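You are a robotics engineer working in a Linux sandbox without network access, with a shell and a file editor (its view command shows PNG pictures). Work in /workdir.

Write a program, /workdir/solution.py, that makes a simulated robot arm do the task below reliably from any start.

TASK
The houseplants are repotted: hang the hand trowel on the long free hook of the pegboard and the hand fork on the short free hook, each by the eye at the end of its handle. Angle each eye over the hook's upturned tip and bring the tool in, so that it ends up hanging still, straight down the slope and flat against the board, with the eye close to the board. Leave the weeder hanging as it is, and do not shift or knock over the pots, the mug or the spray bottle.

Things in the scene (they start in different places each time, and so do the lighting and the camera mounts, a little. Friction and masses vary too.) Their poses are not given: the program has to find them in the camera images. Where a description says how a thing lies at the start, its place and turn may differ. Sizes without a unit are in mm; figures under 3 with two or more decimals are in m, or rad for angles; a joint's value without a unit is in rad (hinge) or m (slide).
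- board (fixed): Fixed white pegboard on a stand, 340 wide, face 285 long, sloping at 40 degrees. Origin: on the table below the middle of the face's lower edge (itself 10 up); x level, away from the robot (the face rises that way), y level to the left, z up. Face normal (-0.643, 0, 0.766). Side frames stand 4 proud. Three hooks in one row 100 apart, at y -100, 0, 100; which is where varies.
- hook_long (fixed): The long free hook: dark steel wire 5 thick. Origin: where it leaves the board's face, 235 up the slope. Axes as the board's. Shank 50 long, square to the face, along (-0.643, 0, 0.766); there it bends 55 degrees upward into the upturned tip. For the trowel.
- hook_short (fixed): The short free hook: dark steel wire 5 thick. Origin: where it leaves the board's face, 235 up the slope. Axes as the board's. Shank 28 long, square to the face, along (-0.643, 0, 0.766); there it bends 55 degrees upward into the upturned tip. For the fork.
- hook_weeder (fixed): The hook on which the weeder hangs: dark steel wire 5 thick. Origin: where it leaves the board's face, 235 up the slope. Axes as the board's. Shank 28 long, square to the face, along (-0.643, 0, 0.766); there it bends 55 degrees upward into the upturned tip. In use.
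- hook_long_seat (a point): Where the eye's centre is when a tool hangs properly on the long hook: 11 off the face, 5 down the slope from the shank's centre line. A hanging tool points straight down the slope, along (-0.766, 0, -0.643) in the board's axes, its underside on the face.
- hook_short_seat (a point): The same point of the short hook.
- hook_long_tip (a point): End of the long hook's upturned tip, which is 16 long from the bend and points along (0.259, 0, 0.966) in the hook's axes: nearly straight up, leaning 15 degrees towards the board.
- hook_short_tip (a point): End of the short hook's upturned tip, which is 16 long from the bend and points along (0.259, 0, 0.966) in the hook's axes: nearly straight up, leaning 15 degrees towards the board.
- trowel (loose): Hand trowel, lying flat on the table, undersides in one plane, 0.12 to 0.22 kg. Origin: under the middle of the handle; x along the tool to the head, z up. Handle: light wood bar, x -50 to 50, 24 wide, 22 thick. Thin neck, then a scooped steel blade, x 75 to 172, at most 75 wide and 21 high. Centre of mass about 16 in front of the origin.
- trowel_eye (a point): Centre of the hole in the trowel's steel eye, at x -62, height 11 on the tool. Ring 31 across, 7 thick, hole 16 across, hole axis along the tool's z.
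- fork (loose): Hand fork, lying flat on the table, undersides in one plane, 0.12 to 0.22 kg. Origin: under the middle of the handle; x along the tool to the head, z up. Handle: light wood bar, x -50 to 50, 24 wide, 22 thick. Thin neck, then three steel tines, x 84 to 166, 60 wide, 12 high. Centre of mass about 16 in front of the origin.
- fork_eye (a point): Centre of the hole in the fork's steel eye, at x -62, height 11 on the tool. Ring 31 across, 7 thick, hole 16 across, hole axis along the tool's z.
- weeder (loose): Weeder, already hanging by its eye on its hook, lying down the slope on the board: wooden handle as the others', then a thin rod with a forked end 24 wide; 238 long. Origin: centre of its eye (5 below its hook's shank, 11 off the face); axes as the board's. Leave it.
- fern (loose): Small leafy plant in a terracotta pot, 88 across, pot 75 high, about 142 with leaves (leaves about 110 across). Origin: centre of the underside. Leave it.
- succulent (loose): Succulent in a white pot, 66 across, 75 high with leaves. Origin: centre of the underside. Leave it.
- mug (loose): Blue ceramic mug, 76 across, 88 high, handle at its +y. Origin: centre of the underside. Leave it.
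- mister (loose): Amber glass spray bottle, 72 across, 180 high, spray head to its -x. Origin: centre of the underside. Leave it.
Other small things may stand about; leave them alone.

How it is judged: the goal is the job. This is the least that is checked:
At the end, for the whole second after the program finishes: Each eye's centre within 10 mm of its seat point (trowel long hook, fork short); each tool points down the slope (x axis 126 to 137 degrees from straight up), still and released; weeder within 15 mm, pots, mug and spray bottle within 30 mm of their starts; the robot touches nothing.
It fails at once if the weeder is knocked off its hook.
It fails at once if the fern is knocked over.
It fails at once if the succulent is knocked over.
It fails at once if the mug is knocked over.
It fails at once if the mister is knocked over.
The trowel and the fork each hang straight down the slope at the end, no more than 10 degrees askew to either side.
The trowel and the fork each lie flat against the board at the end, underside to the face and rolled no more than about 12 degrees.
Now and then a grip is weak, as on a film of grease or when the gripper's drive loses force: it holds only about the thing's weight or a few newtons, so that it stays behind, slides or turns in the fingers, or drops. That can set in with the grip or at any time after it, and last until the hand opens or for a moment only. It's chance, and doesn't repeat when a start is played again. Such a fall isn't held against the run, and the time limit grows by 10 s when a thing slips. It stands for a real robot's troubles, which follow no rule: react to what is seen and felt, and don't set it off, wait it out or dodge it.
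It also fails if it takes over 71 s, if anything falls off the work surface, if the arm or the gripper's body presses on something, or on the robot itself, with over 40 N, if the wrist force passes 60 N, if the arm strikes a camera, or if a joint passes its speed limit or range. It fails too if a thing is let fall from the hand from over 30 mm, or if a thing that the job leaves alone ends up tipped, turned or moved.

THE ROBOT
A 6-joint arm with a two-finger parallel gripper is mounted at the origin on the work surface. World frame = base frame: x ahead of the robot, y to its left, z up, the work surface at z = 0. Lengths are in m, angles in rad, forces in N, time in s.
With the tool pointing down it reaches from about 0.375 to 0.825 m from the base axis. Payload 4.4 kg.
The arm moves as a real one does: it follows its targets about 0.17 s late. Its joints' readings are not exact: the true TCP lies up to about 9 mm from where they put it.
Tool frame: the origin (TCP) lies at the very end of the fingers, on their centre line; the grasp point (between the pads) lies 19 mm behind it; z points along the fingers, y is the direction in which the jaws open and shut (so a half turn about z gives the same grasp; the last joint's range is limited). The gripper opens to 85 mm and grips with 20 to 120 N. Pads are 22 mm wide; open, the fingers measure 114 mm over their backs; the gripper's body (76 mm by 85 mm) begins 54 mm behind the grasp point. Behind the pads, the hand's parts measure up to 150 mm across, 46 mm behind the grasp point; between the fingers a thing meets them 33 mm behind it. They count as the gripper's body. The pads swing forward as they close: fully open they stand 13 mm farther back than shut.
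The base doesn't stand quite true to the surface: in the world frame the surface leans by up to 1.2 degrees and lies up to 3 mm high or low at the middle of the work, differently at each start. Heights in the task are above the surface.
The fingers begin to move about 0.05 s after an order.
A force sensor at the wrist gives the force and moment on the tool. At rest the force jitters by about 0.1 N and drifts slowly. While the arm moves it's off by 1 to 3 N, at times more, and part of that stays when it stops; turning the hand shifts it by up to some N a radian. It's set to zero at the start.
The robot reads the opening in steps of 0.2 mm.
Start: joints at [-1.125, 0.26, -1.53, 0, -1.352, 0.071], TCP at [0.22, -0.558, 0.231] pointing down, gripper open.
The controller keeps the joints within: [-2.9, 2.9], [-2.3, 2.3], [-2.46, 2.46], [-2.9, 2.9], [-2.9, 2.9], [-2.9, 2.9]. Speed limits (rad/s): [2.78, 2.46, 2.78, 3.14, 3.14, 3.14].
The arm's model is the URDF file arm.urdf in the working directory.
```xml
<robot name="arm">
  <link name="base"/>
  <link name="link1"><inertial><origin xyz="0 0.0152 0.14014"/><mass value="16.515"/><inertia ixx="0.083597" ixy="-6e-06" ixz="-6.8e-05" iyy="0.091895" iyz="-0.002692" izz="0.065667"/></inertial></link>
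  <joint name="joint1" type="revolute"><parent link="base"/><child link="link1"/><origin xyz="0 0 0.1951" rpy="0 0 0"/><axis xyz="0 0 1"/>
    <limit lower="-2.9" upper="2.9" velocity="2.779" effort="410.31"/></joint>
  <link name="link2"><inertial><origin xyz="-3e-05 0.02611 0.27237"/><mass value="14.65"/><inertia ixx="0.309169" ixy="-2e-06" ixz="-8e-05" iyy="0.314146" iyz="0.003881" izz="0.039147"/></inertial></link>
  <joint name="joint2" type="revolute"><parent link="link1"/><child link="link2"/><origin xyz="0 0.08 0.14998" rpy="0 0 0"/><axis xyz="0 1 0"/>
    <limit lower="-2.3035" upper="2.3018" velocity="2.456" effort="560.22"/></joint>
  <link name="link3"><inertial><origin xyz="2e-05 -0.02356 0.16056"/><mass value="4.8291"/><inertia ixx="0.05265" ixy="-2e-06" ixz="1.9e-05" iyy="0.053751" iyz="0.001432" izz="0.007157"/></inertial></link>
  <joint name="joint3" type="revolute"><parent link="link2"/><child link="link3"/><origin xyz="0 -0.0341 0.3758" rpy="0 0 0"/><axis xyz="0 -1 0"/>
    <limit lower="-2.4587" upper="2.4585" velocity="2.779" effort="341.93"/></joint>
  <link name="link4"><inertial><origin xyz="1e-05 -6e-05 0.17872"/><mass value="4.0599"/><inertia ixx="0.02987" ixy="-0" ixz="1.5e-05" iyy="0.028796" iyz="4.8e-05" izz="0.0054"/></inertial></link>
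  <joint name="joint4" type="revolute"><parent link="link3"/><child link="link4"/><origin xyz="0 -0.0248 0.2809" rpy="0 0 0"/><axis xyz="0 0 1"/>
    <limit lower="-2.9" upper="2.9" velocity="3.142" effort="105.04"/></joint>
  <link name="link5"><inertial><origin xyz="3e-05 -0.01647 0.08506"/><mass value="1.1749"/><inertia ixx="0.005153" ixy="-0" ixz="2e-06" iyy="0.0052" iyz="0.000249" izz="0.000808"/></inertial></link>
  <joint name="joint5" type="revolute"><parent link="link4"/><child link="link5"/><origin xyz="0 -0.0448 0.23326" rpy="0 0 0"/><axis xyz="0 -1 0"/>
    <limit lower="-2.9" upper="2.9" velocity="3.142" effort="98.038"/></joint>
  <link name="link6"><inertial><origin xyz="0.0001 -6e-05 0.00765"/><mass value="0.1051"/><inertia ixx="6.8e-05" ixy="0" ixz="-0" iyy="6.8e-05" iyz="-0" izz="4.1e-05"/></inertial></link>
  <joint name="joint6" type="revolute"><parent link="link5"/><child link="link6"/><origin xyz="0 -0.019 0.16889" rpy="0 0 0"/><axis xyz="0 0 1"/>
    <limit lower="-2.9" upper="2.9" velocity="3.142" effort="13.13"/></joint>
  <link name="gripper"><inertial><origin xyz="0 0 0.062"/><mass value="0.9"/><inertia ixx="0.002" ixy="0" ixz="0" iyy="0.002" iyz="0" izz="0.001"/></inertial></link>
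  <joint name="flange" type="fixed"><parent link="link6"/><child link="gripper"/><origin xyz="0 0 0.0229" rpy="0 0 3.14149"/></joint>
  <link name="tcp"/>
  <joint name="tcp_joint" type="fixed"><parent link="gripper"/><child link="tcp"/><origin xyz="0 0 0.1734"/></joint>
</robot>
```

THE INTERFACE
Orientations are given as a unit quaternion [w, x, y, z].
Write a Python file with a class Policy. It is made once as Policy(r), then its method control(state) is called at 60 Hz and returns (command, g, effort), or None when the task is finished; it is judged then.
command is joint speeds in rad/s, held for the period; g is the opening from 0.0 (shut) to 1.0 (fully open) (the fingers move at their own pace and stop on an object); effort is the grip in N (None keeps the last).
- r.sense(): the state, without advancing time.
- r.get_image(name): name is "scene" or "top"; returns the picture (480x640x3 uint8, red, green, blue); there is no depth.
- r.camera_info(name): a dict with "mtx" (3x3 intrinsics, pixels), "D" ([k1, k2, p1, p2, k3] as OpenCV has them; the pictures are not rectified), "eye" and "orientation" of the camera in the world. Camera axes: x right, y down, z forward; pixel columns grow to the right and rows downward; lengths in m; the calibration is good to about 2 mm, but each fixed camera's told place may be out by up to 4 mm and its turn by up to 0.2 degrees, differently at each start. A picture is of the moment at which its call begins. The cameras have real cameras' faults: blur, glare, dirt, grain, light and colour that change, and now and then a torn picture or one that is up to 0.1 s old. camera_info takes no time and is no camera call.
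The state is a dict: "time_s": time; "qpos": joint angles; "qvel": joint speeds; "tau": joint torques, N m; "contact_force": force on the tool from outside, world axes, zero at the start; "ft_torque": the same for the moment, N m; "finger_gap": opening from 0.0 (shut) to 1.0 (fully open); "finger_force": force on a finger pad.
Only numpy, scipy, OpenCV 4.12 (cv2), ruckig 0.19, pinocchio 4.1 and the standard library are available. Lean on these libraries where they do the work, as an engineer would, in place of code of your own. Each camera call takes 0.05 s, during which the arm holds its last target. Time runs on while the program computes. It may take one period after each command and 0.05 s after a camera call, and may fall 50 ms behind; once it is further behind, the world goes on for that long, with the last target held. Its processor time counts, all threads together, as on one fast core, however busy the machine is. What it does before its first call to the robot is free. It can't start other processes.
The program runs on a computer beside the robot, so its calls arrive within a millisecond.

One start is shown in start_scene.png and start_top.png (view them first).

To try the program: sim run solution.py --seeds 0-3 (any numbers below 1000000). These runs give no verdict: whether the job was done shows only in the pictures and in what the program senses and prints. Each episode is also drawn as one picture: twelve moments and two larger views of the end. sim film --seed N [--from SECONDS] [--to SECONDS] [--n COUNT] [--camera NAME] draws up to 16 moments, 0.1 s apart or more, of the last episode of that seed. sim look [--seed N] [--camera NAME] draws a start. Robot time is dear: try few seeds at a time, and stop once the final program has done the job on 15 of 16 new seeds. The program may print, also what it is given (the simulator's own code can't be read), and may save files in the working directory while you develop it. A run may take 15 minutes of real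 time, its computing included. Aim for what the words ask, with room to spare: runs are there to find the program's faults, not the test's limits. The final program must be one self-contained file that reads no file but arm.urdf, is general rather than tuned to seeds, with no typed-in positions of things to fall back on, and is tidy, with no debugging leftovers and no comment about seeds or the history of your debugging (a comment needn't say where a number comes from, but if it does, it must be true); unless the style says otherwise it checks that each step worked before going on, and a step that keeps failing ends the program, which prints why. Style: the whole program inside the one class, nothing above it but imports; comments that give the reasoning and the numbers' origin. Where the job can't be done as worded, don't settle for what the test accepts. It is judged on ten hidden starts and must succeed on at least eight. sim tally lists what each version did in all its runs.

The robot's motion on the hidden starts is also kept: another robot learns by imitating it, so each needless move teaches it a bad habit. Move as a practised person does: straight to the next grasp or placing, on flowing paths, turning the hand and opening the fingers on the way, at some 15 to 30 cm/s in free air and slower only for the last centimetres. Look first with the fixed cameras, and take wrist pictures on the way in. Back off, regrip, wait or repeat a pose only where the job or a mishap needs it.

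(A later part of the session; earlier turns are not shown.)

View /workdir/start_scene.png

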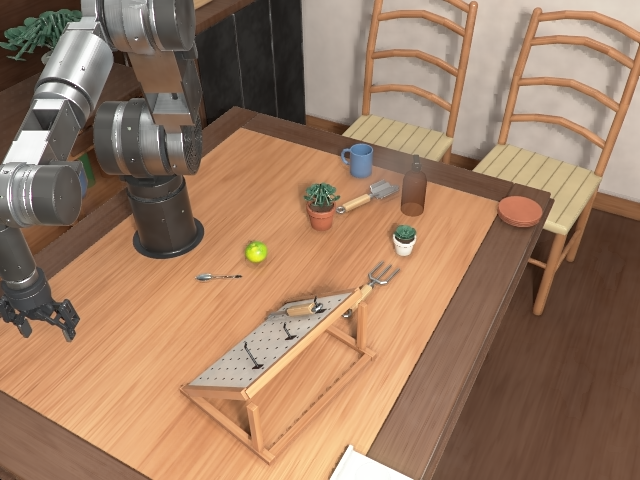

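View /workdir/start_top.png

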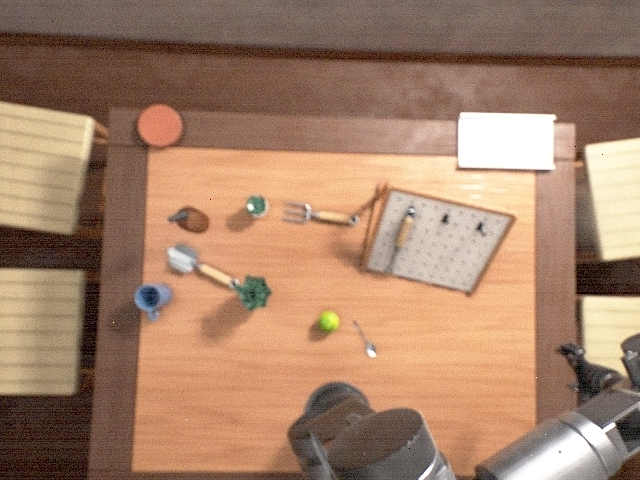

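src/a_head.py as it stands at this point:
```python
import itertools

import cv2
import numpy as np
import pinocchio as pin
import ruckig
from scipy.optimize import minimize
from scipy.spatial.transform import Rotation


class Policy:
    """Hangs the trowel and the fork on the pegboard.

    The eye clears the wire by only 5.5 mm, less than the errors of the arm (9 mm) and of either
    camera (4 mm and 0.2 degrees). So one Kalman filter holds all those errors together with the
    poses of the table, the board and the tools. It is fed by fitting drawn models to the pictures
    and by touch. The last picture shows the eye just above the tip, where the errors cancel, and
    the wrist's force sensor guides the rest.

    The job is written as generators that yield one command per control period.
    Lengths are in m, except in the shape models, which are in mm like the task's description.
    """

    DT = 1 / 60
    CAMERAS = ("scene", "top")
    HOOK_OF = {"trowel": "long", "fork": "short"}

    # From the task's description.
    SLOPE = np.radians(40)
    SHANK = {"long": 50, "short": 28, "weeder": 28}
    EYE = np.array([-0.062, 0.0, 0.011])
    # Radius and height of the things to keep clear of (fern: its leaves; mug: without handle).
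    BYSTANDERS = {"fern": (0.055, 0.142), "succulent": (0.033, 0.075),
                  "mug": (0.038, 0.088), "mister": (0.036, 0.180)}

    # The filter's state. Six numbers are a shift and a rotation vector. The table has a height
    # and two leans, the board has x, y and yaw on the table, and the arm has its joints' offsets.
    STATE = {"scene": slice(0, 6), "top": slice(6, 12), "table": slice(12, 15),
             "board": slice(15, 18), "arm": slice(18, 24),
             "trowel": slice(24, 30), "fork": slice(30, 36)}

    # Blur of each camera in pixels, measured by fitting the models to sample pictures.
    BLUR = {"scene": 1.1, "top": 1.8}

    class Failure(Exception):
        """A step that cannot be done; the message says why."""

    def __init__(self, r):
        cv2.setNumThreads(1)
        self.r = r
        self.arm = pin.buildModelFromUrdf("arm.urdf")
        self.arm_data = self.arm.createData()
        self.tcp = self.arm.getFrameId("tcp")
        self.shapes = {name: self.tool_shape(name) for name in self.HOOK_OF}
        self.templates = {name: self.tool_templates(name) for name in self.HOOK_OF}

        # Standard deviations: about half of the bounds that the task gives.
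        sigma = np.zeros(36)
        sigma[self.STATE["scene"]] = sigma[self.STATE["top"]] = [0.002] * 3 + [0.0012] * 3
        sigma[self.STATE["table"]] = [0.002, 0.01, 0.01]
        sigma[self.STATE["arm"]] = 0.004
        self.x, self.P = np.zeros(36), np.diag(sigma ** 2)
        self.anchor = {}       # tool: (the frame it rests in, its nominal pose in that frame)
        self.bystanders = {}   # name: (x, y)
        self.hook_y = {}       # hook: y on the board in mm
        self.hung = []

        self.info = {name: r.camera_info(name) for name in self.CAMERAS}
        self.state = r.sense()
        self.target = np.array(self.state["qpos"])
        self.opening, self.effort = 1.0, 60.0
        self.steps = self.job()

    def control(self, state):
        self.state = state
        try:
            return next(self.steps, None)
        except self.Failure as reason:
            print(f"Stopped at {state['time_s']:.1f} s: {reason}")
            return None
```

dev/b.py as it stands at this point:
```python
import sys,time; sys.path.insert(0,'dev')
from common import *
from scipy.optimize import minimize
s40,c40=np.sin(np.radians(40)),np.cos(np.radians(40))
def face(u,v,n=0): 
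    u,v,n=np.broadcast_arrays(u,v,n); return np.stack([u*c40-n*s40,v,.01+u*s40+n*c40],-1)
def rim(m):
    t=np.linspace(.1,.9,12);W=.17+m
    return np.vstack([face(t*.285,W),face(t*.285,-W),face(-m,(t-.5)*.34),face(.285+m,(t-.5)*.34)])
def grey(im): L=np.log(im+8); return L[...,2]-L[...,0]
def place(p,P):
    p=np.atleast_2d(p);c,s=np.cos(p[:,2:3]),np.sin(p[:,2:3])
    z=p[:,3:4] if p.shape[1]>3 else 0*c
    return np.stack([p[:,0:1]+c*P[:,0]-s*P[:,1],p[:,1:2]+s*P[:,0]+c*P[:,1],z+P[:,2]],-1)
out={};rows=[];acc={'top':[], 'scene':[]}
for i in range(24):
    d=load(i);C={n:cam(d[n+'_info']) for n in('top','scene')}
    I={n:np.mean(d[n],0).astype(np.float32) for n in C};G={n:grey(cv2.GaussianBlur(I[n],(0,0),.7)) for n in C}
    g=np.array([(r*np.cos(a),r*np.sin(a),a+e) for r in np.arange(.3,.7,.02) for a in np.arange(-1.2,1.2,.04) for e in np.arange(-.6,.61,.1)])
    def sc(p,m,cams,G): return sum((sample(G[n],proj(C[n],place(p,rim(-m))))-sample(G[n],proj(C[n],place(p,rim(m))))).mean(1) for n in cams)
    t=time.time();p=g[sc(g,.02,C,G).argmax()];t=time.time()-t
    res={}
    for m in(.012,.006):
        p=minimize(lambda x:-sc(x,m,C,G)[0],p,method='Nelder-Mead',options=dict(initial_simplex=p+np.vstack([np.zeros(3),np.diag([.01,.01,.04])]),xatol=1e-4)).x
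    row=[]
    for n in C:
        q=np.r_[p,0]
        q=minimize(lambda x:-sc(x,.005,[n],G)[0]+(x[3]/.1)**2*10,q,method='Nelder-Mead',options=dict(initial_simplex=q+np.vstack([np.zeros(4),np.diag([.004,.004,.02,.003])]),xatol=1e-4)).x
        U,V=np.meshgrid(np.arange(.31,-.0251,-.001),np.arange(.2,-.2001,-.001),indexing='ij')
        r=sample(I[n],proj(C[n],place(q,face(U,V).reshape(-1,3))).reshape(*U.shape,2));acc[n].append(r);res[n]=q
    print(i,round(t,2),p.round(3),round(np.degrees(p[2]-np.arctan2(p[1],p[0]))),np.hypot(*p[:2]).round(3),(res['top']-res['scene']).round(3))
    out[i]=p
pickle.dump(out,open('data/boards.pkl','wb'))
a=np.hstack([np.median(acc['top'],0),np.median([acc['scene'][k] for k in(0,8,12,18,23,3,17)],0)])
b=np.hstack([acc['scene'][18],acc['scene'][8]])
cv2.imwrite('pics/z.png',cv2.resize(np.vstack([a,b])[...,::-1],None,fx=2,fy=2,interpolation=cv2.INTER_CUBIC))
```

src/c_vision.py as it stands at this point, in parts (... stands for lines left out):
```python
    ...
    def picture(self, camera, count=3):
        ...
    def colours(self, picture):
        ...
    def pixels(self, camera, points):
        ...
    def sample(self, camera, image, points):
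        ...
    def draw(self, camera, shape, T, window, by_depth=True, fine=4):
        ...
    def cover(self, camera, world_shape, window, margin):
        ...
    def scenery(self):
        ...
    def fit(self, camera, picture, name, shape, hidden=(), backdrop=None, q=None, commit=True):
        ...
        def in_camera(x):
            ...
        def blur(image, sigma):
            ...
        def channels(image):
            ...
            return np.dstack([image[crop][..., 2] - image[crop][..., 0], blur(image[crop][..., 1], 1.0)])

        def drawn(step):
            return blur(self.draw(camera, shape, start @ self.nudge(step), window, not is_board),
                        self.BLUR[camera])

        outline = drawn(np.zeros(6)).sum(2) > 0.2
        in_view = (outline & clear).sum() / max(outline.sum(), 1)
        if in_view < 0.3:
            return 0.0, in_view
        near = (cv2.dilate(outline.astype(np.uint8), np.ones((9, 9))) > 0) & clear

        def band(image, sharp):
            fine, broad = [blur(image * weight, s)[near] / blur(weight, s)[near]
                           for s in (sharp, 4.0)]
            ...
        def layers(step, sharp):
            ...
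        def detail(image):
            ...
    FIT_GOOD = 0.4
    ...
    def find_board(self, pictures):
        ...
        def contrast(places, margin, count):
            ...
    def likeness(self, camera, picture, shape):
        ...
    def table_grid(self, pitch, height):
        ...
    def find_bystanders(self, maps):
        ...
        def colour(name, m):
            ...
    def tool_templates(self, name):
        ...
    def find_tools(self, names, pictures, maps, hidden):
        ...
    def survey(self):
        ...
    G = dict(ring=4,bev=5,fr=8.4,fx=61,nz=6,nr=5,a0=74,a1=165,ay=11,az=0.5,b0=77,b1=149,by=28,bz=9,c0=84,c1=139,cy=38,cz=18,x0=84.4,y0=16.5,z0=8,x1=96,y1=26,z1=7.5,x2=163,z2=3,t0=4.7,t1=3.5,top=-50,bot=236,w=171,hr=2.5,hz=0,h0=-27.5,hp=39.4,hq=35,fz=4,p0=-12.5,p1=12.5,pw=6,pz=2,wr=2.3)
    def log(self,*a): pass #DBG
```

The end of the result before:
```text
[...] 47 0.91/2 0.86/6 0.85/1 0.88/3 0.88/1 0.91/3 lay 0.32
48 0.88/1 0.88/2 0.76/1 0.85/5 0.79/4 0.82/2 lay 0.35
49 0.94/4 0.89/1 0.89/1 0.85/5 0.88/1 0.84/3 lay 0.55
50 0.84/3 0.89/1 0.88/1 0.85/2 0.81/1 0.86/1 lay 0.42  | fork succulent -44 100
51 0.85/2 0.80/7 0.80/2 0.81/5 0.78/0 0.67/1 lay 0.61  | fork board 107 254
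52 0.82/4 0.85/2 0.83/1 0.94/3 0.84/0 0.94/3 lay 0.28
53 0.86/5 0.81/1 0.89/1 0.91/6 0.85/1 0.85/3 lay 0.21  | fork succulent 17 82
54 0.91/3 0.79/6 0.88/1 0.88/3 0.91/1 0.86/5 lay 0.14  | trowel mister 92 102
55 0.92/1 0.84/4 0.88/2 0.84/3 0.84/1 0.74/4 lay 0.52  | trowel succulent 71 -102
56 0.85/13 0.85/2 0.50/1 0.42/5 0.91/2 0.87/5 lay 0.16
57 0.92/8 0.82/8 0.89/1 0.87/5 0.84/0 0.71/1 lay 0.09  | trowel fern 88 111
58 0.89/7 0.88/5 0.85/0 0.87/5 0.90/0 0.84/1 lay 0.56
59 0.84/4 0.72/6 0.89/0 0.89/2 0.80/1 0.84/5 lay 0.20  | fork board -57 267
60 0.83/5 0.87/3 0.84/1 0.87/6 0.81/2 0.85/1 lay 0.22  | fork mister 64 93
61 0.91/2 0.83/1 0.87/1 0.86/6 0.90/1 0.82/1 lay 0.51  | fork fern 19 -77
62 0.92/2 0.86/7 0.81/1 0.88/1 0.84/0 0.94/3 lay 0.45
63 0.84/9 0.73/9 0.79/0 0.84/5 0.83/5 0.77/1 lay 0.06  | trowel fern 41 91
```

```bash
cd /workdir; rm src/z_exp.py; cat > src/e_plan.py <<'E'
    # ---------------------------------------------------------------- clearance and planning

    @staticmethod
    def swing(gap):
        """How far the fingertips stand behind the TCP: they ride on links 57.5 mm long."""
        return 0.0572 - np.sqrt(0.0575 ** 2 - (gap / 2 - 0.0055) ** 2)

    def hand_balls(self, gap):
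        """The hand and wrist as balls (x, y, z, radius) in the hand's frame."""
        half, back = 500 * gap, 1000 * self.swing(gap)
        knuckle = (58 + half / 10, 80 + half / 2)
        links = [((half + 7, back + 7), (half + 7, back + 42), 4.5, 5),   # finger
                 ((half + 25, back + 45), knuckle, 6, 6),                 # outer link
                 ((half + 8, back + 48), (13, 92), 12, 4)]                # inner link
        balls = [(s * x, t * y, -depth, 7.5) for a, b, x, count in links
                 for y, depth in np.linspace(a, b, count) for s in (-1, 1) for t in (-1, 1)]
        balls += [(x, y, -90, 17) for x in (-21, 0, 21) for y in (-25, 0, 25)]
        balls += [(0, 0, -depth, 45) for depth in range(125, 300, 40)]
        return np.array(balls + [(0, 0, -365, 110)]) / 1000

    def tool_balls(self, name):
        width, height = {"trowel": (30, 12), "fork": (22, 7)}[name]
        balls = [(x, 0, 11, 12) for x in range(-66, 71, 17)]
        balls += [(x, y, height, 8) for x in range(88, 160, 17) for y in (-width, 0, width)]
        return np.array(balls + [(164, 0, 7, 8)]) / 1000

    def load_balls(self, gap, name=None, in_hand=None):
        balls = self.hand_balls(gap)
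        if name is None:
            return balls
        tool = self.tool_balls(name)
        return np.vstack([balls, np.c_[self.apply(in_hand, tool[:, :3]), tool[:, 3]]])

    def obstacles(self, without=None):
        """Rounded boxes as (world to box, half sizes, corner radius in the x-y plane)."""
        table, face = self.frame("table"), self.frame("face")
        boxes = [(table, (-2000, 2000), (-2000, 2000), (-100, 0), 0),
                 (face, (-60, 238), (-184, 184), (-20, 2), 0),
                 (self.frame("board"), (0, 250), (-190, 190), (0, 20), 0),
                 (self.frame("board"), (190, 240), (-190, 190), (0, 180), 0)]
        for hook, y in self.hook_y.items():
            boxes.append((face, (-16, 3), (y - 3, y + 3), (0, self.SHANK[hook] + 12), 0))
        y = self.hook_y["weeder"]
        boxes.append((face, (-10, 230), (y - 15, y + 15), (0, 22), 0))
        for name, (x, y) in self.bystanders.items():
            radius, height = 1000 * np.array(self.BYSTANDERS[name])
            # The fern's pot is narrower than its leaves; the mug's handle may point anywhere.
            tiers = {"fern": [(44, 0, 75), (radius, 80, height)],
                     "mug": [(radius, 0, height), (radius + 28, 20, 72)]}.get(name, [(radius, 0, height)])
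            boxes += [(table @ self.pose((x, y, 0)), (-r, r), (-r, r), (low, high), r)
                      for r, low, high in tiers]
        for name, (parent, _) in self.anchor.items():
            if parent != "hand" and name != without:
                boxes += [(self.frame(name), (-78, 75), (-13, 13), (0, 22), 0),
                          (self.frame(name), (75, 172), (-37, 37), (0, 20), 20)]
        return [(np.linalg.inv(T @ self.pose(np.mean(sides, 1) / 1000)), np.ptp(sides, 1) / 2000, r / 1000)
                for T, *sides, r in boxes]

    @staticmethod
    def clearance(poses, balls, obstacles):
        """Least distance from the balls to each obstacle (columns) in each pose (rows)."""
        poses = np.array(poses)
        centres = (poses[:, :3, :3] @ balls[:, :3].T + poses[:, :3, 3:]).astype(np.float32)
        columns = []
        for T, half, corner in obstacles:
            T = T.astype(np.float32)
            d = np.abs(T[:3, :3] @ centres + T[:3, 3:])
            d -= (half - (corner, corner, 0)).astype(np.float32)[:, None]
            across = (np.hypot(np.maximum(d[:, 0], 0), np.maximum(d[:, 1], 0))
                      + np.minimum(np.maximum(d[:, 0], d[:, 1]), 0) - np.float32(corner))
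            distance = (np.hypot(np.maximum(across, 0), np.maximum(d[:, 2], 0))
                        + np.minimum(np.maximum(across, d[:, 2]), 0))
            columns.append((distance - balls[:, 3]).min(1))
        return np.array(columns).T

    def reach(self, hand, near=None):
        """Joint readings for a hand pose, with room to the joints' limits, or None."""
        if near is None:
            bearing = np.arctan2(hand[1, 3], hand[0, 3])
            turn = bearing - np.arctan2(hand[0, 1], -hand[1, 1])
            q = self.solve(hand, np.array([bearing, 0.1, -1.7, 0, -1.0, turn]), 30)
            q[5] = (q[5] + np.pi) % (2 * np.pi) - np.pi
        else:
            q = self.solve(hand, near, 30)
        arrived = np.abs(self.difference(self.frame("hand", q=q), hand)).max() < 1e-4
        # Joint 5 near zero is the wrist's singularity.
        return q if arrived and np.all(np.abs(q) < self.JOINT_RANGE - 0.03) and q[4] < -0.25 else None

    def grip(self, along, tilt, flipped):
        """The hand's pose on a tool: place along the handle and lean towards the head.

        The lowest corner of the 22 mm wide pads stays 3 mm above the tool's underside, and the
        pads cross the handle's centre line at the given place.
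        """
        height = 0.003 + 0.011 * abs(np.sin(tilt))
        return (self.pose((along - (0.011 - height) * np.tan(tilt), 0, height), 0, tilt, np.pi)
                @ self.pose(yaw=np.pi * flipped))

    def threading(self, name, travel, lean=0.0):
        """The tool's pose in the face's frame after its eye has gone `travel` along the wire.

        Travel is zero at the tip's end. Over the tip the tool is nearly level, which keeps the
        butt of the handle off the wire; past the bend it tilts until it lies parallel to the face.
        A sideways lean, with which the hand keeps out of the top camera's view, fades on the way.
        """
        hook = self.HOOK_OF[name]
        root, bend, tip = self.hook_line(hook, self.hook_y[hook]) / 1000
        end = self.travel_to_seat(name)
        line = [tip + 4 * (tip - bend), bend, root]
        marks = [-0.064, 0.016, 0.016 + bend[2]]
        # Averaging over 8 mm of wire rounds the bend as the ring does.
        near = travel + np.linspace(-0.004, 0.004, 9)
        eye = np.array([np.interp(near, marks, axis).mean() for axis in np.transpose(line)])
        share = np.clip((travel - 0.008) / (end - 0.008), 0, 1)
        share = 1 - (1 - share) ** 2 if False else np.sin(share * np.pi / 2) ** 2
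        level = self.pose(eye, 0, -self.SLOPE) @ self.pose(roll=lean * (1 - share))
        return level @ self.pose(pitch=np.radians(10 + 30 * share)) @ self.pose(-self.EYE)

    def travel_to_seat(self, name):
        """Travel at which the tool is 5 mm short of the face (the eye lies 11 mm off it)."""
        return 0.016 + self.SHANK[self.HOOK_OF[name]] / 1000 - 0.011 - 0.005

    HOVER = -0.024   # travel at which the eye waits above the tip to be looked at

    def can_hang(self, name, grip, lean=0.0):
        """Joint readings at the hover, if the tool can be hung from this grip, else None."""
        face = self.frame("face")
        travels = (self.HOVER, 0.016, self.travel_to_seat(name) + 0.005)
        hands = [face @ self.threading(name, t, lean) @ grip for t in travels]
        first = q = self.reach(hands[0])
        for hand in hands[1:]:
            q = None if q is None else self.reach(hand, q)
        if q is None:
            return None
        room = self.clearance(hands, self.hand_balls(self.RELEASE_GAP), self.obstacles(name))
        return first if np.delete(room, 1, axis=1).min() > 0.008 else None

    RELEASE_GAP = 0.044

    def choose_grip(self, name, tool, to_hang):
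        """The best (grip, gap, joint readings) for a tool lying at a pose, or None.

        Best is upright at the centre of mass (x = 16 mm) with the fingers well open. A pot beside
        the handle pushes the choice along the handle, to a lean and to a narrower gap.
        """
        obstacles = self.obstacles(name)[1:]
        if self.anchor[name][0] == "face":
            obstacles = obstacles[3:]
        tilts = np.radians((-24, -16, -8, 0, 8) if to_hang else range(-48, 49, 8))
        options = list(itertools.product(np.arange(-0.036, 0.041, 0.0065) + 0.0, tilts))
        hands = [tool @ self.grip(along, tilt, False) for along, tilt in options]
        # The way in, along the fingers, has to be free as well.
        poses = [hand @ self.pose((0, 0, -back)) for hand in hands for back in (0, 0.03, 0.06)]
        ranked = []
        for gap in (0.064, 0.054, 0.046):
            room = self.clearance(poses, self.hand_balls(gap), obstacles).reshape(len(hands), -1).min(1)
            for (along, tilt), free in zip(options, room):
                if free > (0.010 if to_hang else 0.0):
                    cost = (abs(along - 0.016) / 0.03 + abs(tilt) / 0.4 + (0.064 - gap) / 0.012
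                            + max(0.022 - free, 0) / 0.003)
                    ranked.append((cost, along, tilt, gap))
        tried = set()
        for _, along, tilt, gap in sorted(ranked):
            if (along, tilt) in tried:
                continue
            tried.add((along, tilt))
            found = []
            for flipped in (False, True):
                grip = self.grip(along, tilt, flipped)
                q = self.reach(tool @ grip)
                if q is None or self.reach(tool @ grip @ self.pose((0, 0, -0.1)), q) is None:
                    continue
                later = self.can_hang(name, grip) if to_hang else q
                if later is not None:
                    found.append((abs(q[5] - self.target[5]) + abs(later[5] - q[5]), grip, q))
            if found:
                _, grip, q = min(found, key=lambda option: option[0])
                return grip, gap, q
        return None

    def choose_lean(self, name, grip):
        """The least sideways lean at which the arm leaves the eye in the top camera's view."""
        best = None
        for lean in np.radians((0, -5, 5, -10, 10, -15, 15, -20, 20)):
            q = self.can_hang(name, grip, lean)
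            if q is None:
                continue
            tool = self.frame("face") @ self.threading(name, self.HOVER, lean)
            at = self.pixels("top", self.apply(np.linalg.inv(self.frame("top")) @ tool, self.EYE))
            window = (int(at[0]) - 8, int(at[1]) - 8, 17, 17)
            cost = self.cover("top", self.arm_hulls(q, 0.024), window, 0).mean() + abs(lean)
            if best is None or cost < best[0]:
                best = (cost, lean, q)
        return best and best[1:]

    def arm_hulls(self, q, gap):
        """Convex hulls, in world mm, that cover the arm; sizes were judged from pictures."""
        hand = self.frame("hand", q=q)
        half = 500 * gap
        pieces = [(hand, self.box((-38, 38), (-43, 43), (-300, -73)))]
        for s in (-1, 1):
            finger = self.box((-13, 13), (s * half, s * (half + 15)), (-50, 0))
            links = np.vstack([self.box((-20, 20), (s * half, s * (half + 32)), [-42]),
                               self.box((-20, 20), (0, s * 70), (-105, -80))])
            pieces += [(hand, finger), (hand, links)]
        elbow, forearm, wrist = [self.arm_data.oMi[j].homogeneous for j in (3, 4, 5)]
        pieces += [(wrist, self.drum(58, (-75, 105))[:, [0, 2, 1]]),
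                   (forearm, self.drum(65, (-120, 190))),
                   (elbow, self.rod((0, 0, 0), (0, -25, 200), 100))]
        return [1000 * self.apply(T, points / 1000) for T, points in pieces]

    def way(self, q):
        """The hand's pose as (x, y, z, yaw, pitch, roll), yaw unwrapped to follow joint 6."""
        hand = self.frame("hand", q=q) @ self.pose(roll=np.pi)
        roll, pitch, yaw = pin.rpy.matrixToRpy(hand[:3, :3])
        yaw += 2 * np.pi * np.round((q[0] - 0.7 * q[3] - q[5] - yaw) / (2 * np.pi))
        return np.r_[hand[:3, 3], yaw, pitch, roll]

    @staticmethod
    def hands_of(ways):
        hands = np.tile(np.eye(4), (len(ways), 1, 1))
        hands[:, :3, :3] = Rotation.from_euler("ZYX", ways[:, 3:] + (0, 0, np.pi)).as_matrix()
        hands[:, :3, 3] = ways[:, :3]
        return hands

    def route(self, goal, balls, exits, entries, least=(0.04, 0.04)):
        """Hand poses, one per period, from the present target to the joint readings `goal`.

        Three overlapping moves (out, across, in) make one flowing arc. Their lengths and the
        directions out and in are those of the quickest arc that keeps its distance.
        """
        first, last = self.way(self.target), self.way(goal)
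        obstacles = self.obstacles()
        ends = self.clearance(self.hands_of(np.array([first, last])), balls, obstacles)

        def arc(out, into):
            across = last - first + np.r_[into - out, 0, 0, 0]
            legs = [self.profile(np.linalg.norm(out) / 0.24, 0.35),
                    self.profile(max(np.linalg.norm(across[:3]) / 0.3, abs(across[3]) / 1.5,
                                     np.abs(across[4:]).max() / 0.7), 0.6),
                    self.profile(np.linalg.norm(into) / 0.2, 0.45)]
            begin = [0, np.searchsorted(legs[0], 0.4)]
            begin.append(max(begin[1] + len(legs[1]) - np.searchsorted(legs[2], 0.55), begin[1]))
            count = max(b + len(leg) for b, leg in zip(begin, legs))
            s = [np.pad(np.r_[np.zeros(b), leg], (0, count - b - len(leg)), "edge")[:, None]
                 for b, leg in zip(begin, legs)]
            ways = first + s[1] * across
            ways[:, :3] += s[0] * out - s[2] * into
            # A straight line between far bearings would pass too near the base: bow it outwards.
            radii = np.hypot(ways[:, 0], ways[:, 1])
            bow = min(0.42, radii[0], radii[-1]) - radii.min()
            ways[:, :2] += 4 * s[1] * (1 - s[1]) * bow * ways[radii.argmin(), :2] / radii.min()
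            return ways

        def cost(ways):
            some = ways[::6]
            room = self.clearance(self.hands_of(some), balls, obstacles)
            # Wanted: 30 mm, or near either end what is there plus a tenth of the way gone.
            wanted = np.minimum(0.03, np.minimum(*[
                free + 0.1 * np.linalg.norm(some[:, :3] - end[:3], axis=1, keepdims=True)
                for free, end in zip(ends, (first, last))]))
            return len(ways) * self.DT + 150 * np.maximum(wanted - room, 0).max(0).sum()

        choices = [[np.array(d) * length for d in directions for length in np.arange(low, 0.3, 0.04)]
                   for directions, low in zip((exits, entries), least)]
        # Start with an arc that passes over everything and lower one end at a time.
        legs = [np.array(d[0]) * max(low, 0.26 - end[2])
                for d, low, end in zip((exits, entries), least, (first, last))]
        legs[0] = min(choices[0], key=lambda out: cost(arc(out, legs[1])))
        legs[1] = min(choices[1], key=lambda into: cost(arc(legs[0], into)))
        self.dbg_route = (legs, cost(arc(*legs)) - len(arc(*legs)) * self.DT) #DBG
        return self.hands_of(arc(*legs))

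E
python3 - <<'E'
s=open('src/e_plan.py').read()
s=s.replace("share = 1 - (1 - share) ** 2 if False else np.sin","share = np.sin").replace("0.0065) + 0.0,","0.0065),")
open('src/e_plan.py','w').write(s)
s=open('src/a_head.py').read()
s=s.replace('''        """A step that cannot be done; the message says why."""
''','''        """A step that cannot be done; the message says why."""

    class Mishap(Exception):
        """A step that went wrong but is worth another try."""
''').replace("from scipy.optimize import minimize\n","")
open('src/a_head.py','w').write(s)
s=open('src/c_vision.py').read()
s=s.replace("""        in_view = (outline & clear).sum() / max(outline.sum(), 1)
        if in_view < 0.3:""","""        in_view = (outline & clear).sum() / max(outline.sum(), 1)
        if in_view < 0.1 or (backdrop is None and in_view < 0.3):""")
open('src/c_vision.py','w').write(s)
E
cat >> src/d_motion.py <<'E'
    def force(self):
        return np.array(self.state["contact_force"])

    def gap(self):
        return 0.085 * self.state["finger_gap"]

    def held(self):
        return next((name for name, (parent, _) in self.anchor.items() if parent == "hand"), None)

    def move_to(self, hand):
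        """One period towards a hand pose, watching that a held tool is still there."""
        if self.held() and self.gap() < 0.012:
            raise self.Mishap("it slipped out of the fingers")
        return self.command(self.solve(hand, self.target))

    def settle(self):
        """Wait until the lagging arm has caught up and stands still."""
        goal = self.frame("hand", q=self.target)
        for _ in range(45):
            before = self.frame("hand")
            yield self.move_to(goal)
            now = self.frame("hand")
            if (np.linalg.norm(now[:3, 3] - goal[:3, 3]) < 0.003
                    and np.linalg.norm(now[:3, 3] - before[:3, 3]) < 0.006 * self.DT):
                return

    def travel(self, hands, gap=None):
        """Follow a route, setting the fingers' gap once under way."""
        rest, bumps = self.force(), 0
        for k, hand in enumerate(hands):
            if gap is not None and k > 0.3 * len(hands):
                self.opening = gap / 0.085
            # The sensor is off by several newtons while the arm moves.
            bumps = bumps + 1 if np.linalg.norm(self.force() - rest) > 12 else 0
            if bumps > 1:
                for back in hands[max(k - 30, 0):max(k - 8, 1)][::-1]:
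                    yield self.command(self.solve(back, self.target))
                raise self.Mishap("the hand bumped into something")
            yield self.move_to(hand)

    def shift(self, vector, speed):
        start = self.frame("hand", q=self.target)
        for s in self.profile(np.linalg.norm(vector) / speed, 0.2):
            yield self.move_to(self.pose(s * np.array(vector)) @ start)

    def feel(self, direction, distance, speed, threshold=2.5):
        """Creep along a direction until something resists.

        Returns the joint readings at that moment, having put the target there, or None.
        """
        start = self.frame("hand", q=self.target)
        steps = int(distance / speed / self.DT)
        readings = [self.force() @ direction]
        for k in range(1, steps + 15):   # the arm arrives 0.2 s after its target
            yield self.move_to(self.pose(direction * distance * min(k / steps, 1)) @ start)
            readings.append(self.force() @ direction)
            if np.median(readings[-40:]) - readings[-1] > threshold and k > 3:
                touch = np.array(self.state["qpos"])
                yield self.command(touch)
                return touch
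        return None

E
cat > src/f_job.py <<'E'
    # ---------------------------------------------------------------- the job

    def reanchor(self, name, parent, nominal, kept, sigma):
        """Let a tool rest in another frame. `kept` marks the offsets that carry over."""
        part = self.STATE[name]
        value, H = self.linearise(lambda x: np.array(kept) * self.difference(
            self.frame(parent, x) @ nominal, self.frame(name, x)))
        F = np.eye(len(self.x))
        F[part] = H
        self.x[part], self.P = value, F @ self.P @ F.T
        self.P[part, part] += np.diag(np.square(sigma))
        self.anchor[name] = (parent, nominal)

    def pick(self, name, grip, gap, q):
        """Go to a lying tool and close the fingers on its handle."""
        up = self.frame(name)[:3, 2]
        corners = self.box((-0.011, 0.011), (-gap / 2 - 0.004, gap / 2 + 0.004), [-self.swing(gap)])

        def tip_height(x, q):
            return self.apply(np.linalg.inv(self.frame(name, x)) @ self.frame("hand", x, q), corners)[:, 2].min()

        # The surface is as hard as the arm (100 N/mm), so as far as its height is in doubt the
        # fingers creep at 8 mm/s. If the doubt is too large for a good grip they feel for it.
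        height, H = self.linearise(lambda x: tip_height(x, q))
        doubt = np.sqrt((H @ self.P @ H.T).item())
        above = max(0.003 + 3 * doubt - height.item(), 0.002)
        hand = self.pose(above * up) @ self.frame(name) @ grip
        fingers = -hand[:3, 2]
        leaving = -self.frame("hand")[:3, 2]
        route = self.route(self.solve(hand, q), self.hand_balls(gap), [leaving], [fingers, up],
                           (0.04 if self.frame("hand")[2, 3] < 0.22 else 0.0, 0.05))
        self.note('pick route', self.dbg_route, 'doubt', doubt) #DBG
        yield from self.travel(route, gap)
        yield from self.wait(0.2)
        blind = doubt < 0.0022
        touch = yield from self.feel(-up, above if blind else above + height.item() + 4 * doubt, 0.008, 3.0)
        if touch is not None:
            self.note('touch', tip_height(self.x, touch), self.x[12:15]) #DBG
            if abs(tip_height(self.x, touch)) > 0.005 + 3 * doubt:
                yield from self.shift(0.03 * fingers, 0.1)
                raise self.Mishap("the fingers met something above the surface")
            self.observe(lambda x: tip_height(x, touch), [0.0006])
            back = self.pose(height.item() * up) @ self.frame("hand", q=touch)
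            for _ in range(15):   # at once, since joint friction delays every reversal
                yield self.move_to(back)
        elif not blind:
            raise self.Mishap("the fingers did not find the surface")

        self.opening, self.effort = 0.0, self.GRIP
        yield self.command(self.target)
        self.renew_backdrop(name, gap)
        for _ in range(40):
            yield self.command(self.target)
            if self.state["finger_force"] > 0.8 * self.GRIP:
                break
        self.note('gap', self.gap(), self.state["finger_force"]) #DBG
        if not 0.019 < self.gap() < 0.028:
            self.opening = gap / 0.085
            yield from self.wait(0.3)
            raise self.Mishap("the fingers did not close on the handle")
        # The jaws centre and square the handle; its place along them and its pitch carry over.
        self.reanchor(name, "hand", np.linalg.inv(grip), (1, 0, 1, 0, 1, 0),
                      (0.0015, 0.001, 0.001, 0.02, 0.015, 0.015))

    GRIP = 80.0

    def renew_backdrop(self, name, gap):
        """While the fingers close, picture the scene as it will look behind the carried tool."""
        lying = [1000 * self.apply(self.frame(name), p / 1000) for _, p in self.shapes[name]]
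        for camera in self.CAMERAS:
            whole = (0, 0, *self.backdrop[camera].shape[1::-1])
            new = self.picture(camera) if self.hung else self.backdrop[camera].copy()
            gone = self.cover(camera, lying + (self.arm_hulls(self.state["qpos"], gap) if self.hung else []), whole, 4)
            known = cv2.resize((~gone).astype(np.float32), None, fx=0.125, fy=0.125, interpolation=cv2.INTER_AREA)
            small = cv2.resize(new * ~gone[..., None], known.shape[::-1], interpolation=cv2.INTER_AREA)
            fill = cv2.GaussianBlur(small, (0, 0), 2) / (cv2.GaussianBlur(known, (0, 0), 2)[..., None] + 1e-9)
            new[gone] = cv2.resize(fill, gone.shape[::-1])[gone]
            self.backdrop[camera] = new

    def carry(self, name, goal, least):
        """Take the held tool to joint readings `goal`, veering away from what overhangs it."""
        in_hand = np.linalg.inv(self.frame("hand")) @ self.frame(name)
        tool = self.frame(name)
        exits = [tool[:3, :3] @ d for d in ((0, 0, 1), (0, 0.25, 0.97), (0, -0.25, 0.97))]
        exits.append(-self.frame("hand")[:3, 2])
        route = self.route(goal, self.load_balls(0.024, name, in_hand), exits, [(0, 0, 1)], least)
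        self.note('carry route', self.dbg_route) #DBG
        yield from self.travel(route)
        yield from self.settle()

    def look_at_held(self, name):
        pictures = {c: self.picture(c) for c in self.CAMERAS}
        q = np.array(self.r.sense()["qpos"])
        hidden = self.arm_hulls(q, 0.024)
        self.keep(name=name, pictures=pictures, q=q) #DBG
        quality = {}
        for camera in self.CAMERAS:
            before = self.apply(np.linalg.inv(self.frame("face")) @ self.frame(name, q=q), self.EYE) #DBG
            self.dbg = None #DBG
            quality[camera], _ = self.fit(camera, pictures[camera], name, self.shapes[name], hidden,
                                          self.backdrop[camera], q)
            self.note('look', camera, self.dbg and (np.round(self.dbg['ex'], 2), round(self.dbg['chi'], 1)), 1000 * (self.apply(np.linalg.inv(self.frame("face")) @ self.frame(name, q=q), self.EYE) - before)) #DBG
        self.note('inhand', 1000 * self.x[self.STATE[name]], 'arm', 1000 * self.x[18:24]) #DBG
        return max(quality.values()) > self.FIT_GOOD

    def hang(self, name):
        def grip():
            return np.linalg.inv(self.frame(name)) @ self.frame("hand")

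        lean, q = self.choose_lean(name, grip())
        self.note('lean', lean, q) #DBG
        yield from self.carry(name, q, (0.04, 0.02))
        if not self.look_at_held(name):
            raise self.Mishap("the eye is not to be seen")
        face, held = self.frame("face"), grip()
        yield self.command(self.target)

        # Line up while starting down.
        self.tag = 'thread' #DBG
        end = self.travel_to_seat(name)
        offset = self.difference(face @ self.threading(name, self.HOVER, lean) @ held,
                                 self.frame("hand", q=self.target))
        rest = self.force()
        travel, yielded = self.HOVER, np.zeros(3)
        while travel < end:
            speed = np.interp(travel, (self.HOVER, self.HOVER + 0.005, -0.012, -0.005, 0.004, 0.012, end - 0.004, end),
                              (0.015, 0.04, 0.04, 0.018, 0.018, (end - 0.008) / 1.7, (end - 0.008) / 1.7, 0.012))
            travel += speed * self.DT
            fade = np.cos(np.pi / 2 * np.clip((travel - self.HOVER) / 0.012, 0, 1)) ** 2
            yield self.move_to(face @ self.threading(name, travel, lean) @ held @ self.nudge(fade * offset))
            if np.linalg.norm(self.force() - rest) > 20:
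                raise self.Failure("jam")
        self.tag = 'tug' #DBG
        yield from self.wait(0.2)
        down, off = face[:3, 0], face[:3, 2]
        touch = yield from self.feel(down, 0.016, 0.012)
        if touch is None:
            raise self.Failure("no hook")
        self.note('tug', 1000 * self.apply(np.linalg.inv(face) @ self.frame(name, q=touch), self.EYE) - (0, self.hook_y[self.HOOK_OF[name]], 0)) #DBG
        self.tag = 'lay' #DBG
        yield self.move_to(self.pose(-0.001 * down) @ self.frame("hand", q=touch))
        yield from self.wait(0.2)
        touch = yield from self.feel(-off, 0.012, 0.012)
        if touch is not None:
            self.note('lay', 1000 * self.apply(np.linalg.inv(face) @ self.frame(name, q=touch), self.EYE) - (0, self.hook_y[self.HOOK_OF[name]], 0)) #DBG
        self.tag = 'open' #DBG
        self.opening = self.RELEASE_GAP / 0.085
        self.anchor[name] = ("face", self.pose((0.067, self.hook_y[self.HOOK_OF[name]] / 1000, 0)))
        self.reset(name, 0, (0.003, 0.003, 0.001, 0.02, 0.02, 0.05))
        yield from self.wait(0.25)
        self.hung.append(name)
        self.tag = '' #DBG

    def work(self):
        self.survey()
        self.note('surveyed', self.hook_y) #DBG
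        for name in self.HOOK_OF:
            choice = self.choose_grip(name, self.frame(name), True)
            if choice is None:
                raise self.Failure("no grip")
            self.note(name, 'grip', choice[0][:3, 3], choice[0][0, 2], choice[1:]) #DBG
            yield from self.pick(name, *choice)
            yield from self.hang(name)
        yield from self.shift(-0.08 * self.frame("hand")[:3, 2], 0.2)
        yield from self.wait(0.3)

E
cat > src/z_dbg.py <<'E'
    tag = ''
    def note(self, *a):
        np.set_printoptions(precision=3, suppress=True, linewidth=200)
        print('%.1f' % self.state['time_s'], *[round(v, 4) if isinstance(v, float) else v for v in a])
    def keep(self, **k):
        import copy
        if 'pictures' in k: k['pictures'] = {c: v.astype(np.float16) for c, v in k['pictures'].items()}
        self.kept.append(dict(k, x=self.x.copy(), P=self.P.copy(), anchor=dict(self.anchor), t=self.state['time_s'], backdrop={c: v.astype(np.float16) for c, v in self.backdrop.items()}))
    def job(self):
        import pickle
        L = []; self.kept = []
        fn = 'data/run_%d.pkl' % (self.info['top']['eye'][0] * 1e5); print(fn)
        def dump(full):
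            pickle.dump(dict(L=L if full else L[-150:], kept=self.kept if full else [], x=self.x, info=self.info, hook_y=self.hook_y, by=self.bystanders), open(fn, 'wb'))
        try:
            for c in self.work():
                n = self.held(); e = et = np.zeros(3)
                if n and self.tag:
                    Fi = np.linalg.inv(self.frame('face')); o = (0, self.hook_y[self.HOOK_OF[n]] / 1000, 0)
                    e = self.apply(Fi @ self.frame(n), self.EYE) - o; et = self.apply(Fi @ self.frame(n, q=self.target), self.EYE) - o
                L.append(dict(self.state, target=self.target.copy(), tag=self.tag, eye=e, teye=et, hand=self.frame('hand'), face=self.frame('face')))
                if np.linalg.norm(self.force()) > 42: dump(False)
                yield c
        except self.Mishap as m:
            print('MISHAP', m)
        finally:
            dump(True)
E
cat > dev/go.sh <<'E'
#!/bin/bash
cd /workdir; cat src/[a-z]_*.py > dev/dbg.py; sim run dev/dbg.py --seeds $1
E
chmod +x dev/go.sh; dev/go.sh 0,3,4,5
```

```text
seed 0: stopped at 0.30 s: the program stopped with an error, or used up its computing time (0.3 s)
  peaks (forces smoothed over 0.04 s; joint_speed as a share of its limit): {'wrist_N': 0.04, 'joint_speed': 0.0}
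  printed:
    Traceback (most recent call last):
      File "/workdir/dev/dbg.py", line 79, in control
        return next(self.steps, None)
      File "/workdir/dev/dbg.py", line 1131, in job
        for c in self.work():
                 ~~~~~~~~~^^
      File "/workdir/dev/dbg.py", line 1111, in work
        yield from self.pick(name, *choice)
      File "/workdir/dev/dbg.py", line 979, in pick
        route = self.route(self.solve(hand, q), self.hand_balls(gap), [leaving], [fingers, up],
      File "/workdir/dev/dbg.py", line 946, in route
        legs[1] = min(choices[1], key=lambda into: cost(arc(legs[0], into)))
                  ~~~^^^^^^^^^^^^^^^^^^^^^^^^^^^^^^^^^^^^^^^^^^^^^^^^^^^^^^^
      File "/workdir/dev/dbg.py", line 946, in <lambda>
        legs[1] = min(choices[1], key=lambda into: cost(arc(legs[0], into)))
                                                        ~~~^^^^^^^^^^^^^^^
      File "/workdir/dev/dbg.py", line 917, in arc
        self.profile(np.linalg.norm(into) / 0.2, 0.45)]
        ~~~~~~~~~~~~^^^^^^^^^^^^^^^^^^^^^^^^^^^^^^^^^^
      File "/workdir/dev/dbg.py", line 611, in profile
        ruckig.Ruckig(1).calculate(problem, path)
        ~~~~~~~~~~~~~~~~~~~~~~~~~~^^^^^^^^^^^^^^^
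    ruckig.RuckigError: 
    [ruckig] error in step 1, dof: 0 input: 
    inp.current_position = [0]
    inp.current_velocity = [0]
    inp.current_acceleration = [0]
    inp.target_position = [1]
    inp.target_velocity = [0]
    inp.target_acceleration = [0]
    inp.max_velocity = [2.222222222222222]
    inp.max_acceleration = [9.876543209876543]
    inp.max_jerk = [43.8957475994513]
    inp.max_position = [inf]
    inp.min_position = [-inf]
    
    data/run_43349.pkl
    0.0 surveyed {'long': 0, 'short': -100, 'weeder': 100}
    0.0 trowel grip [0.017 0.    0.005] 0.1392 (0.064, array([ 0.724,  0.431, -1.775,  0.166, -0.857,  2.083]))
seed 3: stopped at 0.30 s: the program stopped with an error, or used up its computing time (0.3 s)
  peaks (forces smoothed over 0.04 s; joint_speed as a share of its limit): {'wrist_N': 0.03, 'joint_speed': 0.0}
  printed:
    Traceback (most recent call last):
      File "/workdir/dev/dbg.py", line 79, in control
        return next(self.steps, None)
      File "/workdir/dev/dbg.py", line 1131, in job
        for c in self.work():
                 ~~~~~~~~~^^
      File "/workdir/dev/dbg.py", line 1111, in work
        yield from self.pick(name, *choice)
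      File "/workdir/dev/dbg.py", line 979, in pick
        route = self.route(self.solve(hand, q), self.hand_balls(gap), [leaving], [fingers, up],
      File "/workdir/dev/dbg.py", line 946, in route
        legs[1] = min(choices[1], key=lambda into: cost(arc(legs[0], into)))
                  ~~~^^^^^^^^^^^^^^^^^^^^^^^^^^^^^^^^^^^^^^^^^^^^^^^^^^^^^^^
      File "/workdir/dev/dbg.py", line 946, in <lambda>
        legs[1] = min(choices[1], key=lambda into: cost(arc(legs[0], into)))
                                                        ~~~^^^^^^^^^^^^^^^
      File "/workdir/dev/dbg.py", line 917, in arc
        self.profile(np.linalg.norm(into) / 0.2, 0.45)]
        ~~~~~~~~~~~~^^^^^^^^^^^^^^^^^^^^^^^^^^^^^^^^^^
      File "/workdir/dev/dbg.py", line 611, in profile
        ruckig.Ruckig(1).calculate(problem, path)
        ~~~~~~~~~~~~~~~~~~~~~~~~~~^^^^^^^^^^^^^^^
    ruckig.RuckigError: 
    [ruckig] error in step 1, dof: 0 input: 
    inp.current_position = [0]
    inp.current_velocity = [0]
    inp.current_acceleration = [0]
    inp.target_position = [1]
    inp.target_velocity = [0]
    inp.target_acceleration = [0]
    inp.max_velocity = [2.222222222222222]
    inp.max_acceleration = [9.876543209876543]
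    inp.max_jerk = [43.8957475994513]
    inp.max_position = [inf]
    inp.min_position = [-inf]
    
    data/run_41504.pkl
    0.0 surveyed {'long': -100, 'short': 100, 'weeder': 0}
    0.0 trowel grip [0.017 0.    0.005] 0.1392 (0.064, array([ 0.928,  0.246, -2.077, -0.177, -0.868, -1.029]))
seed 4: stopped at 0.30 s: the program stopped with an error, or used up its computing time (0.3 s)
  peaks (forces smoothed over 0.04 s; joint_speed as a share of its limit): {'wrist_N': 0.02, 'joint_speed': 0.0}
  printed:
    Traceback (most recent call last):
      File "/workdir/dev/dbg.py", line 79, in control
        return next(self.steps, None)
      File "/workdir/dev/dbg.py", line 1131, in job
        for c in self.work():
                 ~~~~~~~~~^^
      File "/workdir/dev/dbg.py", line 1111, in work
        yield from self.pick(name, *choice)
      File "/workdir/dev/dbg.py", line 979, in pick
        route = self.route(self.solve(hand, q), self.hand_balls(gap), [leaving], [fingers, up],
      File "/workdir/dev/dbg.py", line 946, in route
        legs[1] = min(choices[1], key=lambda into: cost(arc(legs[0], into)))
                  ~~~^^^^^^^^^^^^^^^^^^^^^^^^^^^^^^^^^^^^^^^^^^^^^^^^^^^^^^^
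      File "/workdir/dev/dbg.py", line 946, in <lambda>
        legs[1] = min(choices[1], key=lambda into: cost(arc(legs[0], into)))
                                                        ~~~^^^^^^^^^^^^^^^
      File "/workdir/dev/dbg.py", line 917, in arc
        self.profile(np.linalg.norm(into) / 0.2, 0.45)]
        ~~~~~~~~~~~~^^^^^^^^^^^^^^^^^^^^^^^^^^^^^^^^^^
      File "/workdir/dev/dbg.py", line 611, in profile
        ruckig.Ruckig(1).calculate(problem, path)
        ~~~~~~~~~~~~~~~~~~~~~~~~~~^^^^^^^^^^^^^^^
    ruckig.RuckigError: 
    [ruckig] error in step 1, dof: 0 input: 
    inp.current_position = [0]
    inp.current_velocity = [0]
    inp.current_acceleration = [0]
    inp.target_position = [1]
    inp.target_velocity = [0]
    inp.target_acceleration = [0]
    inp.max_velocity = [2.222222222222222]
    inp.max_acceleration = [9.876543209876543]
    inp.max_jerk = [43.8957475994513]
    inp.max_position = [inf]
    inp.min_position = [-inf]
    
    data/run_43463.pkl
    0.0 surveyed {'long': -100, 'short': 100, 'weeder': 0}
    0.0 trowel grip [0.016 0.    0.003] 0.0 (0.064, array([ 0.332,  0.52 , -1.679,  0.003, -0.947,  1.617]))
seed 5: ran (3.13 s, 1.53 s of it while the program computed)
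  peaks (forces smoothed over 0.04 s; joint_speed as a share of its limit): {'wrist_N': 0.03, 'joint_speed': 0.0}
  printed:
    data/run_42833.pkl
    0.0 surveyed {'long': 0, 'short': -100, 'weeder': 100}
    Stopped at 0.0 s: no grip
4 run
```

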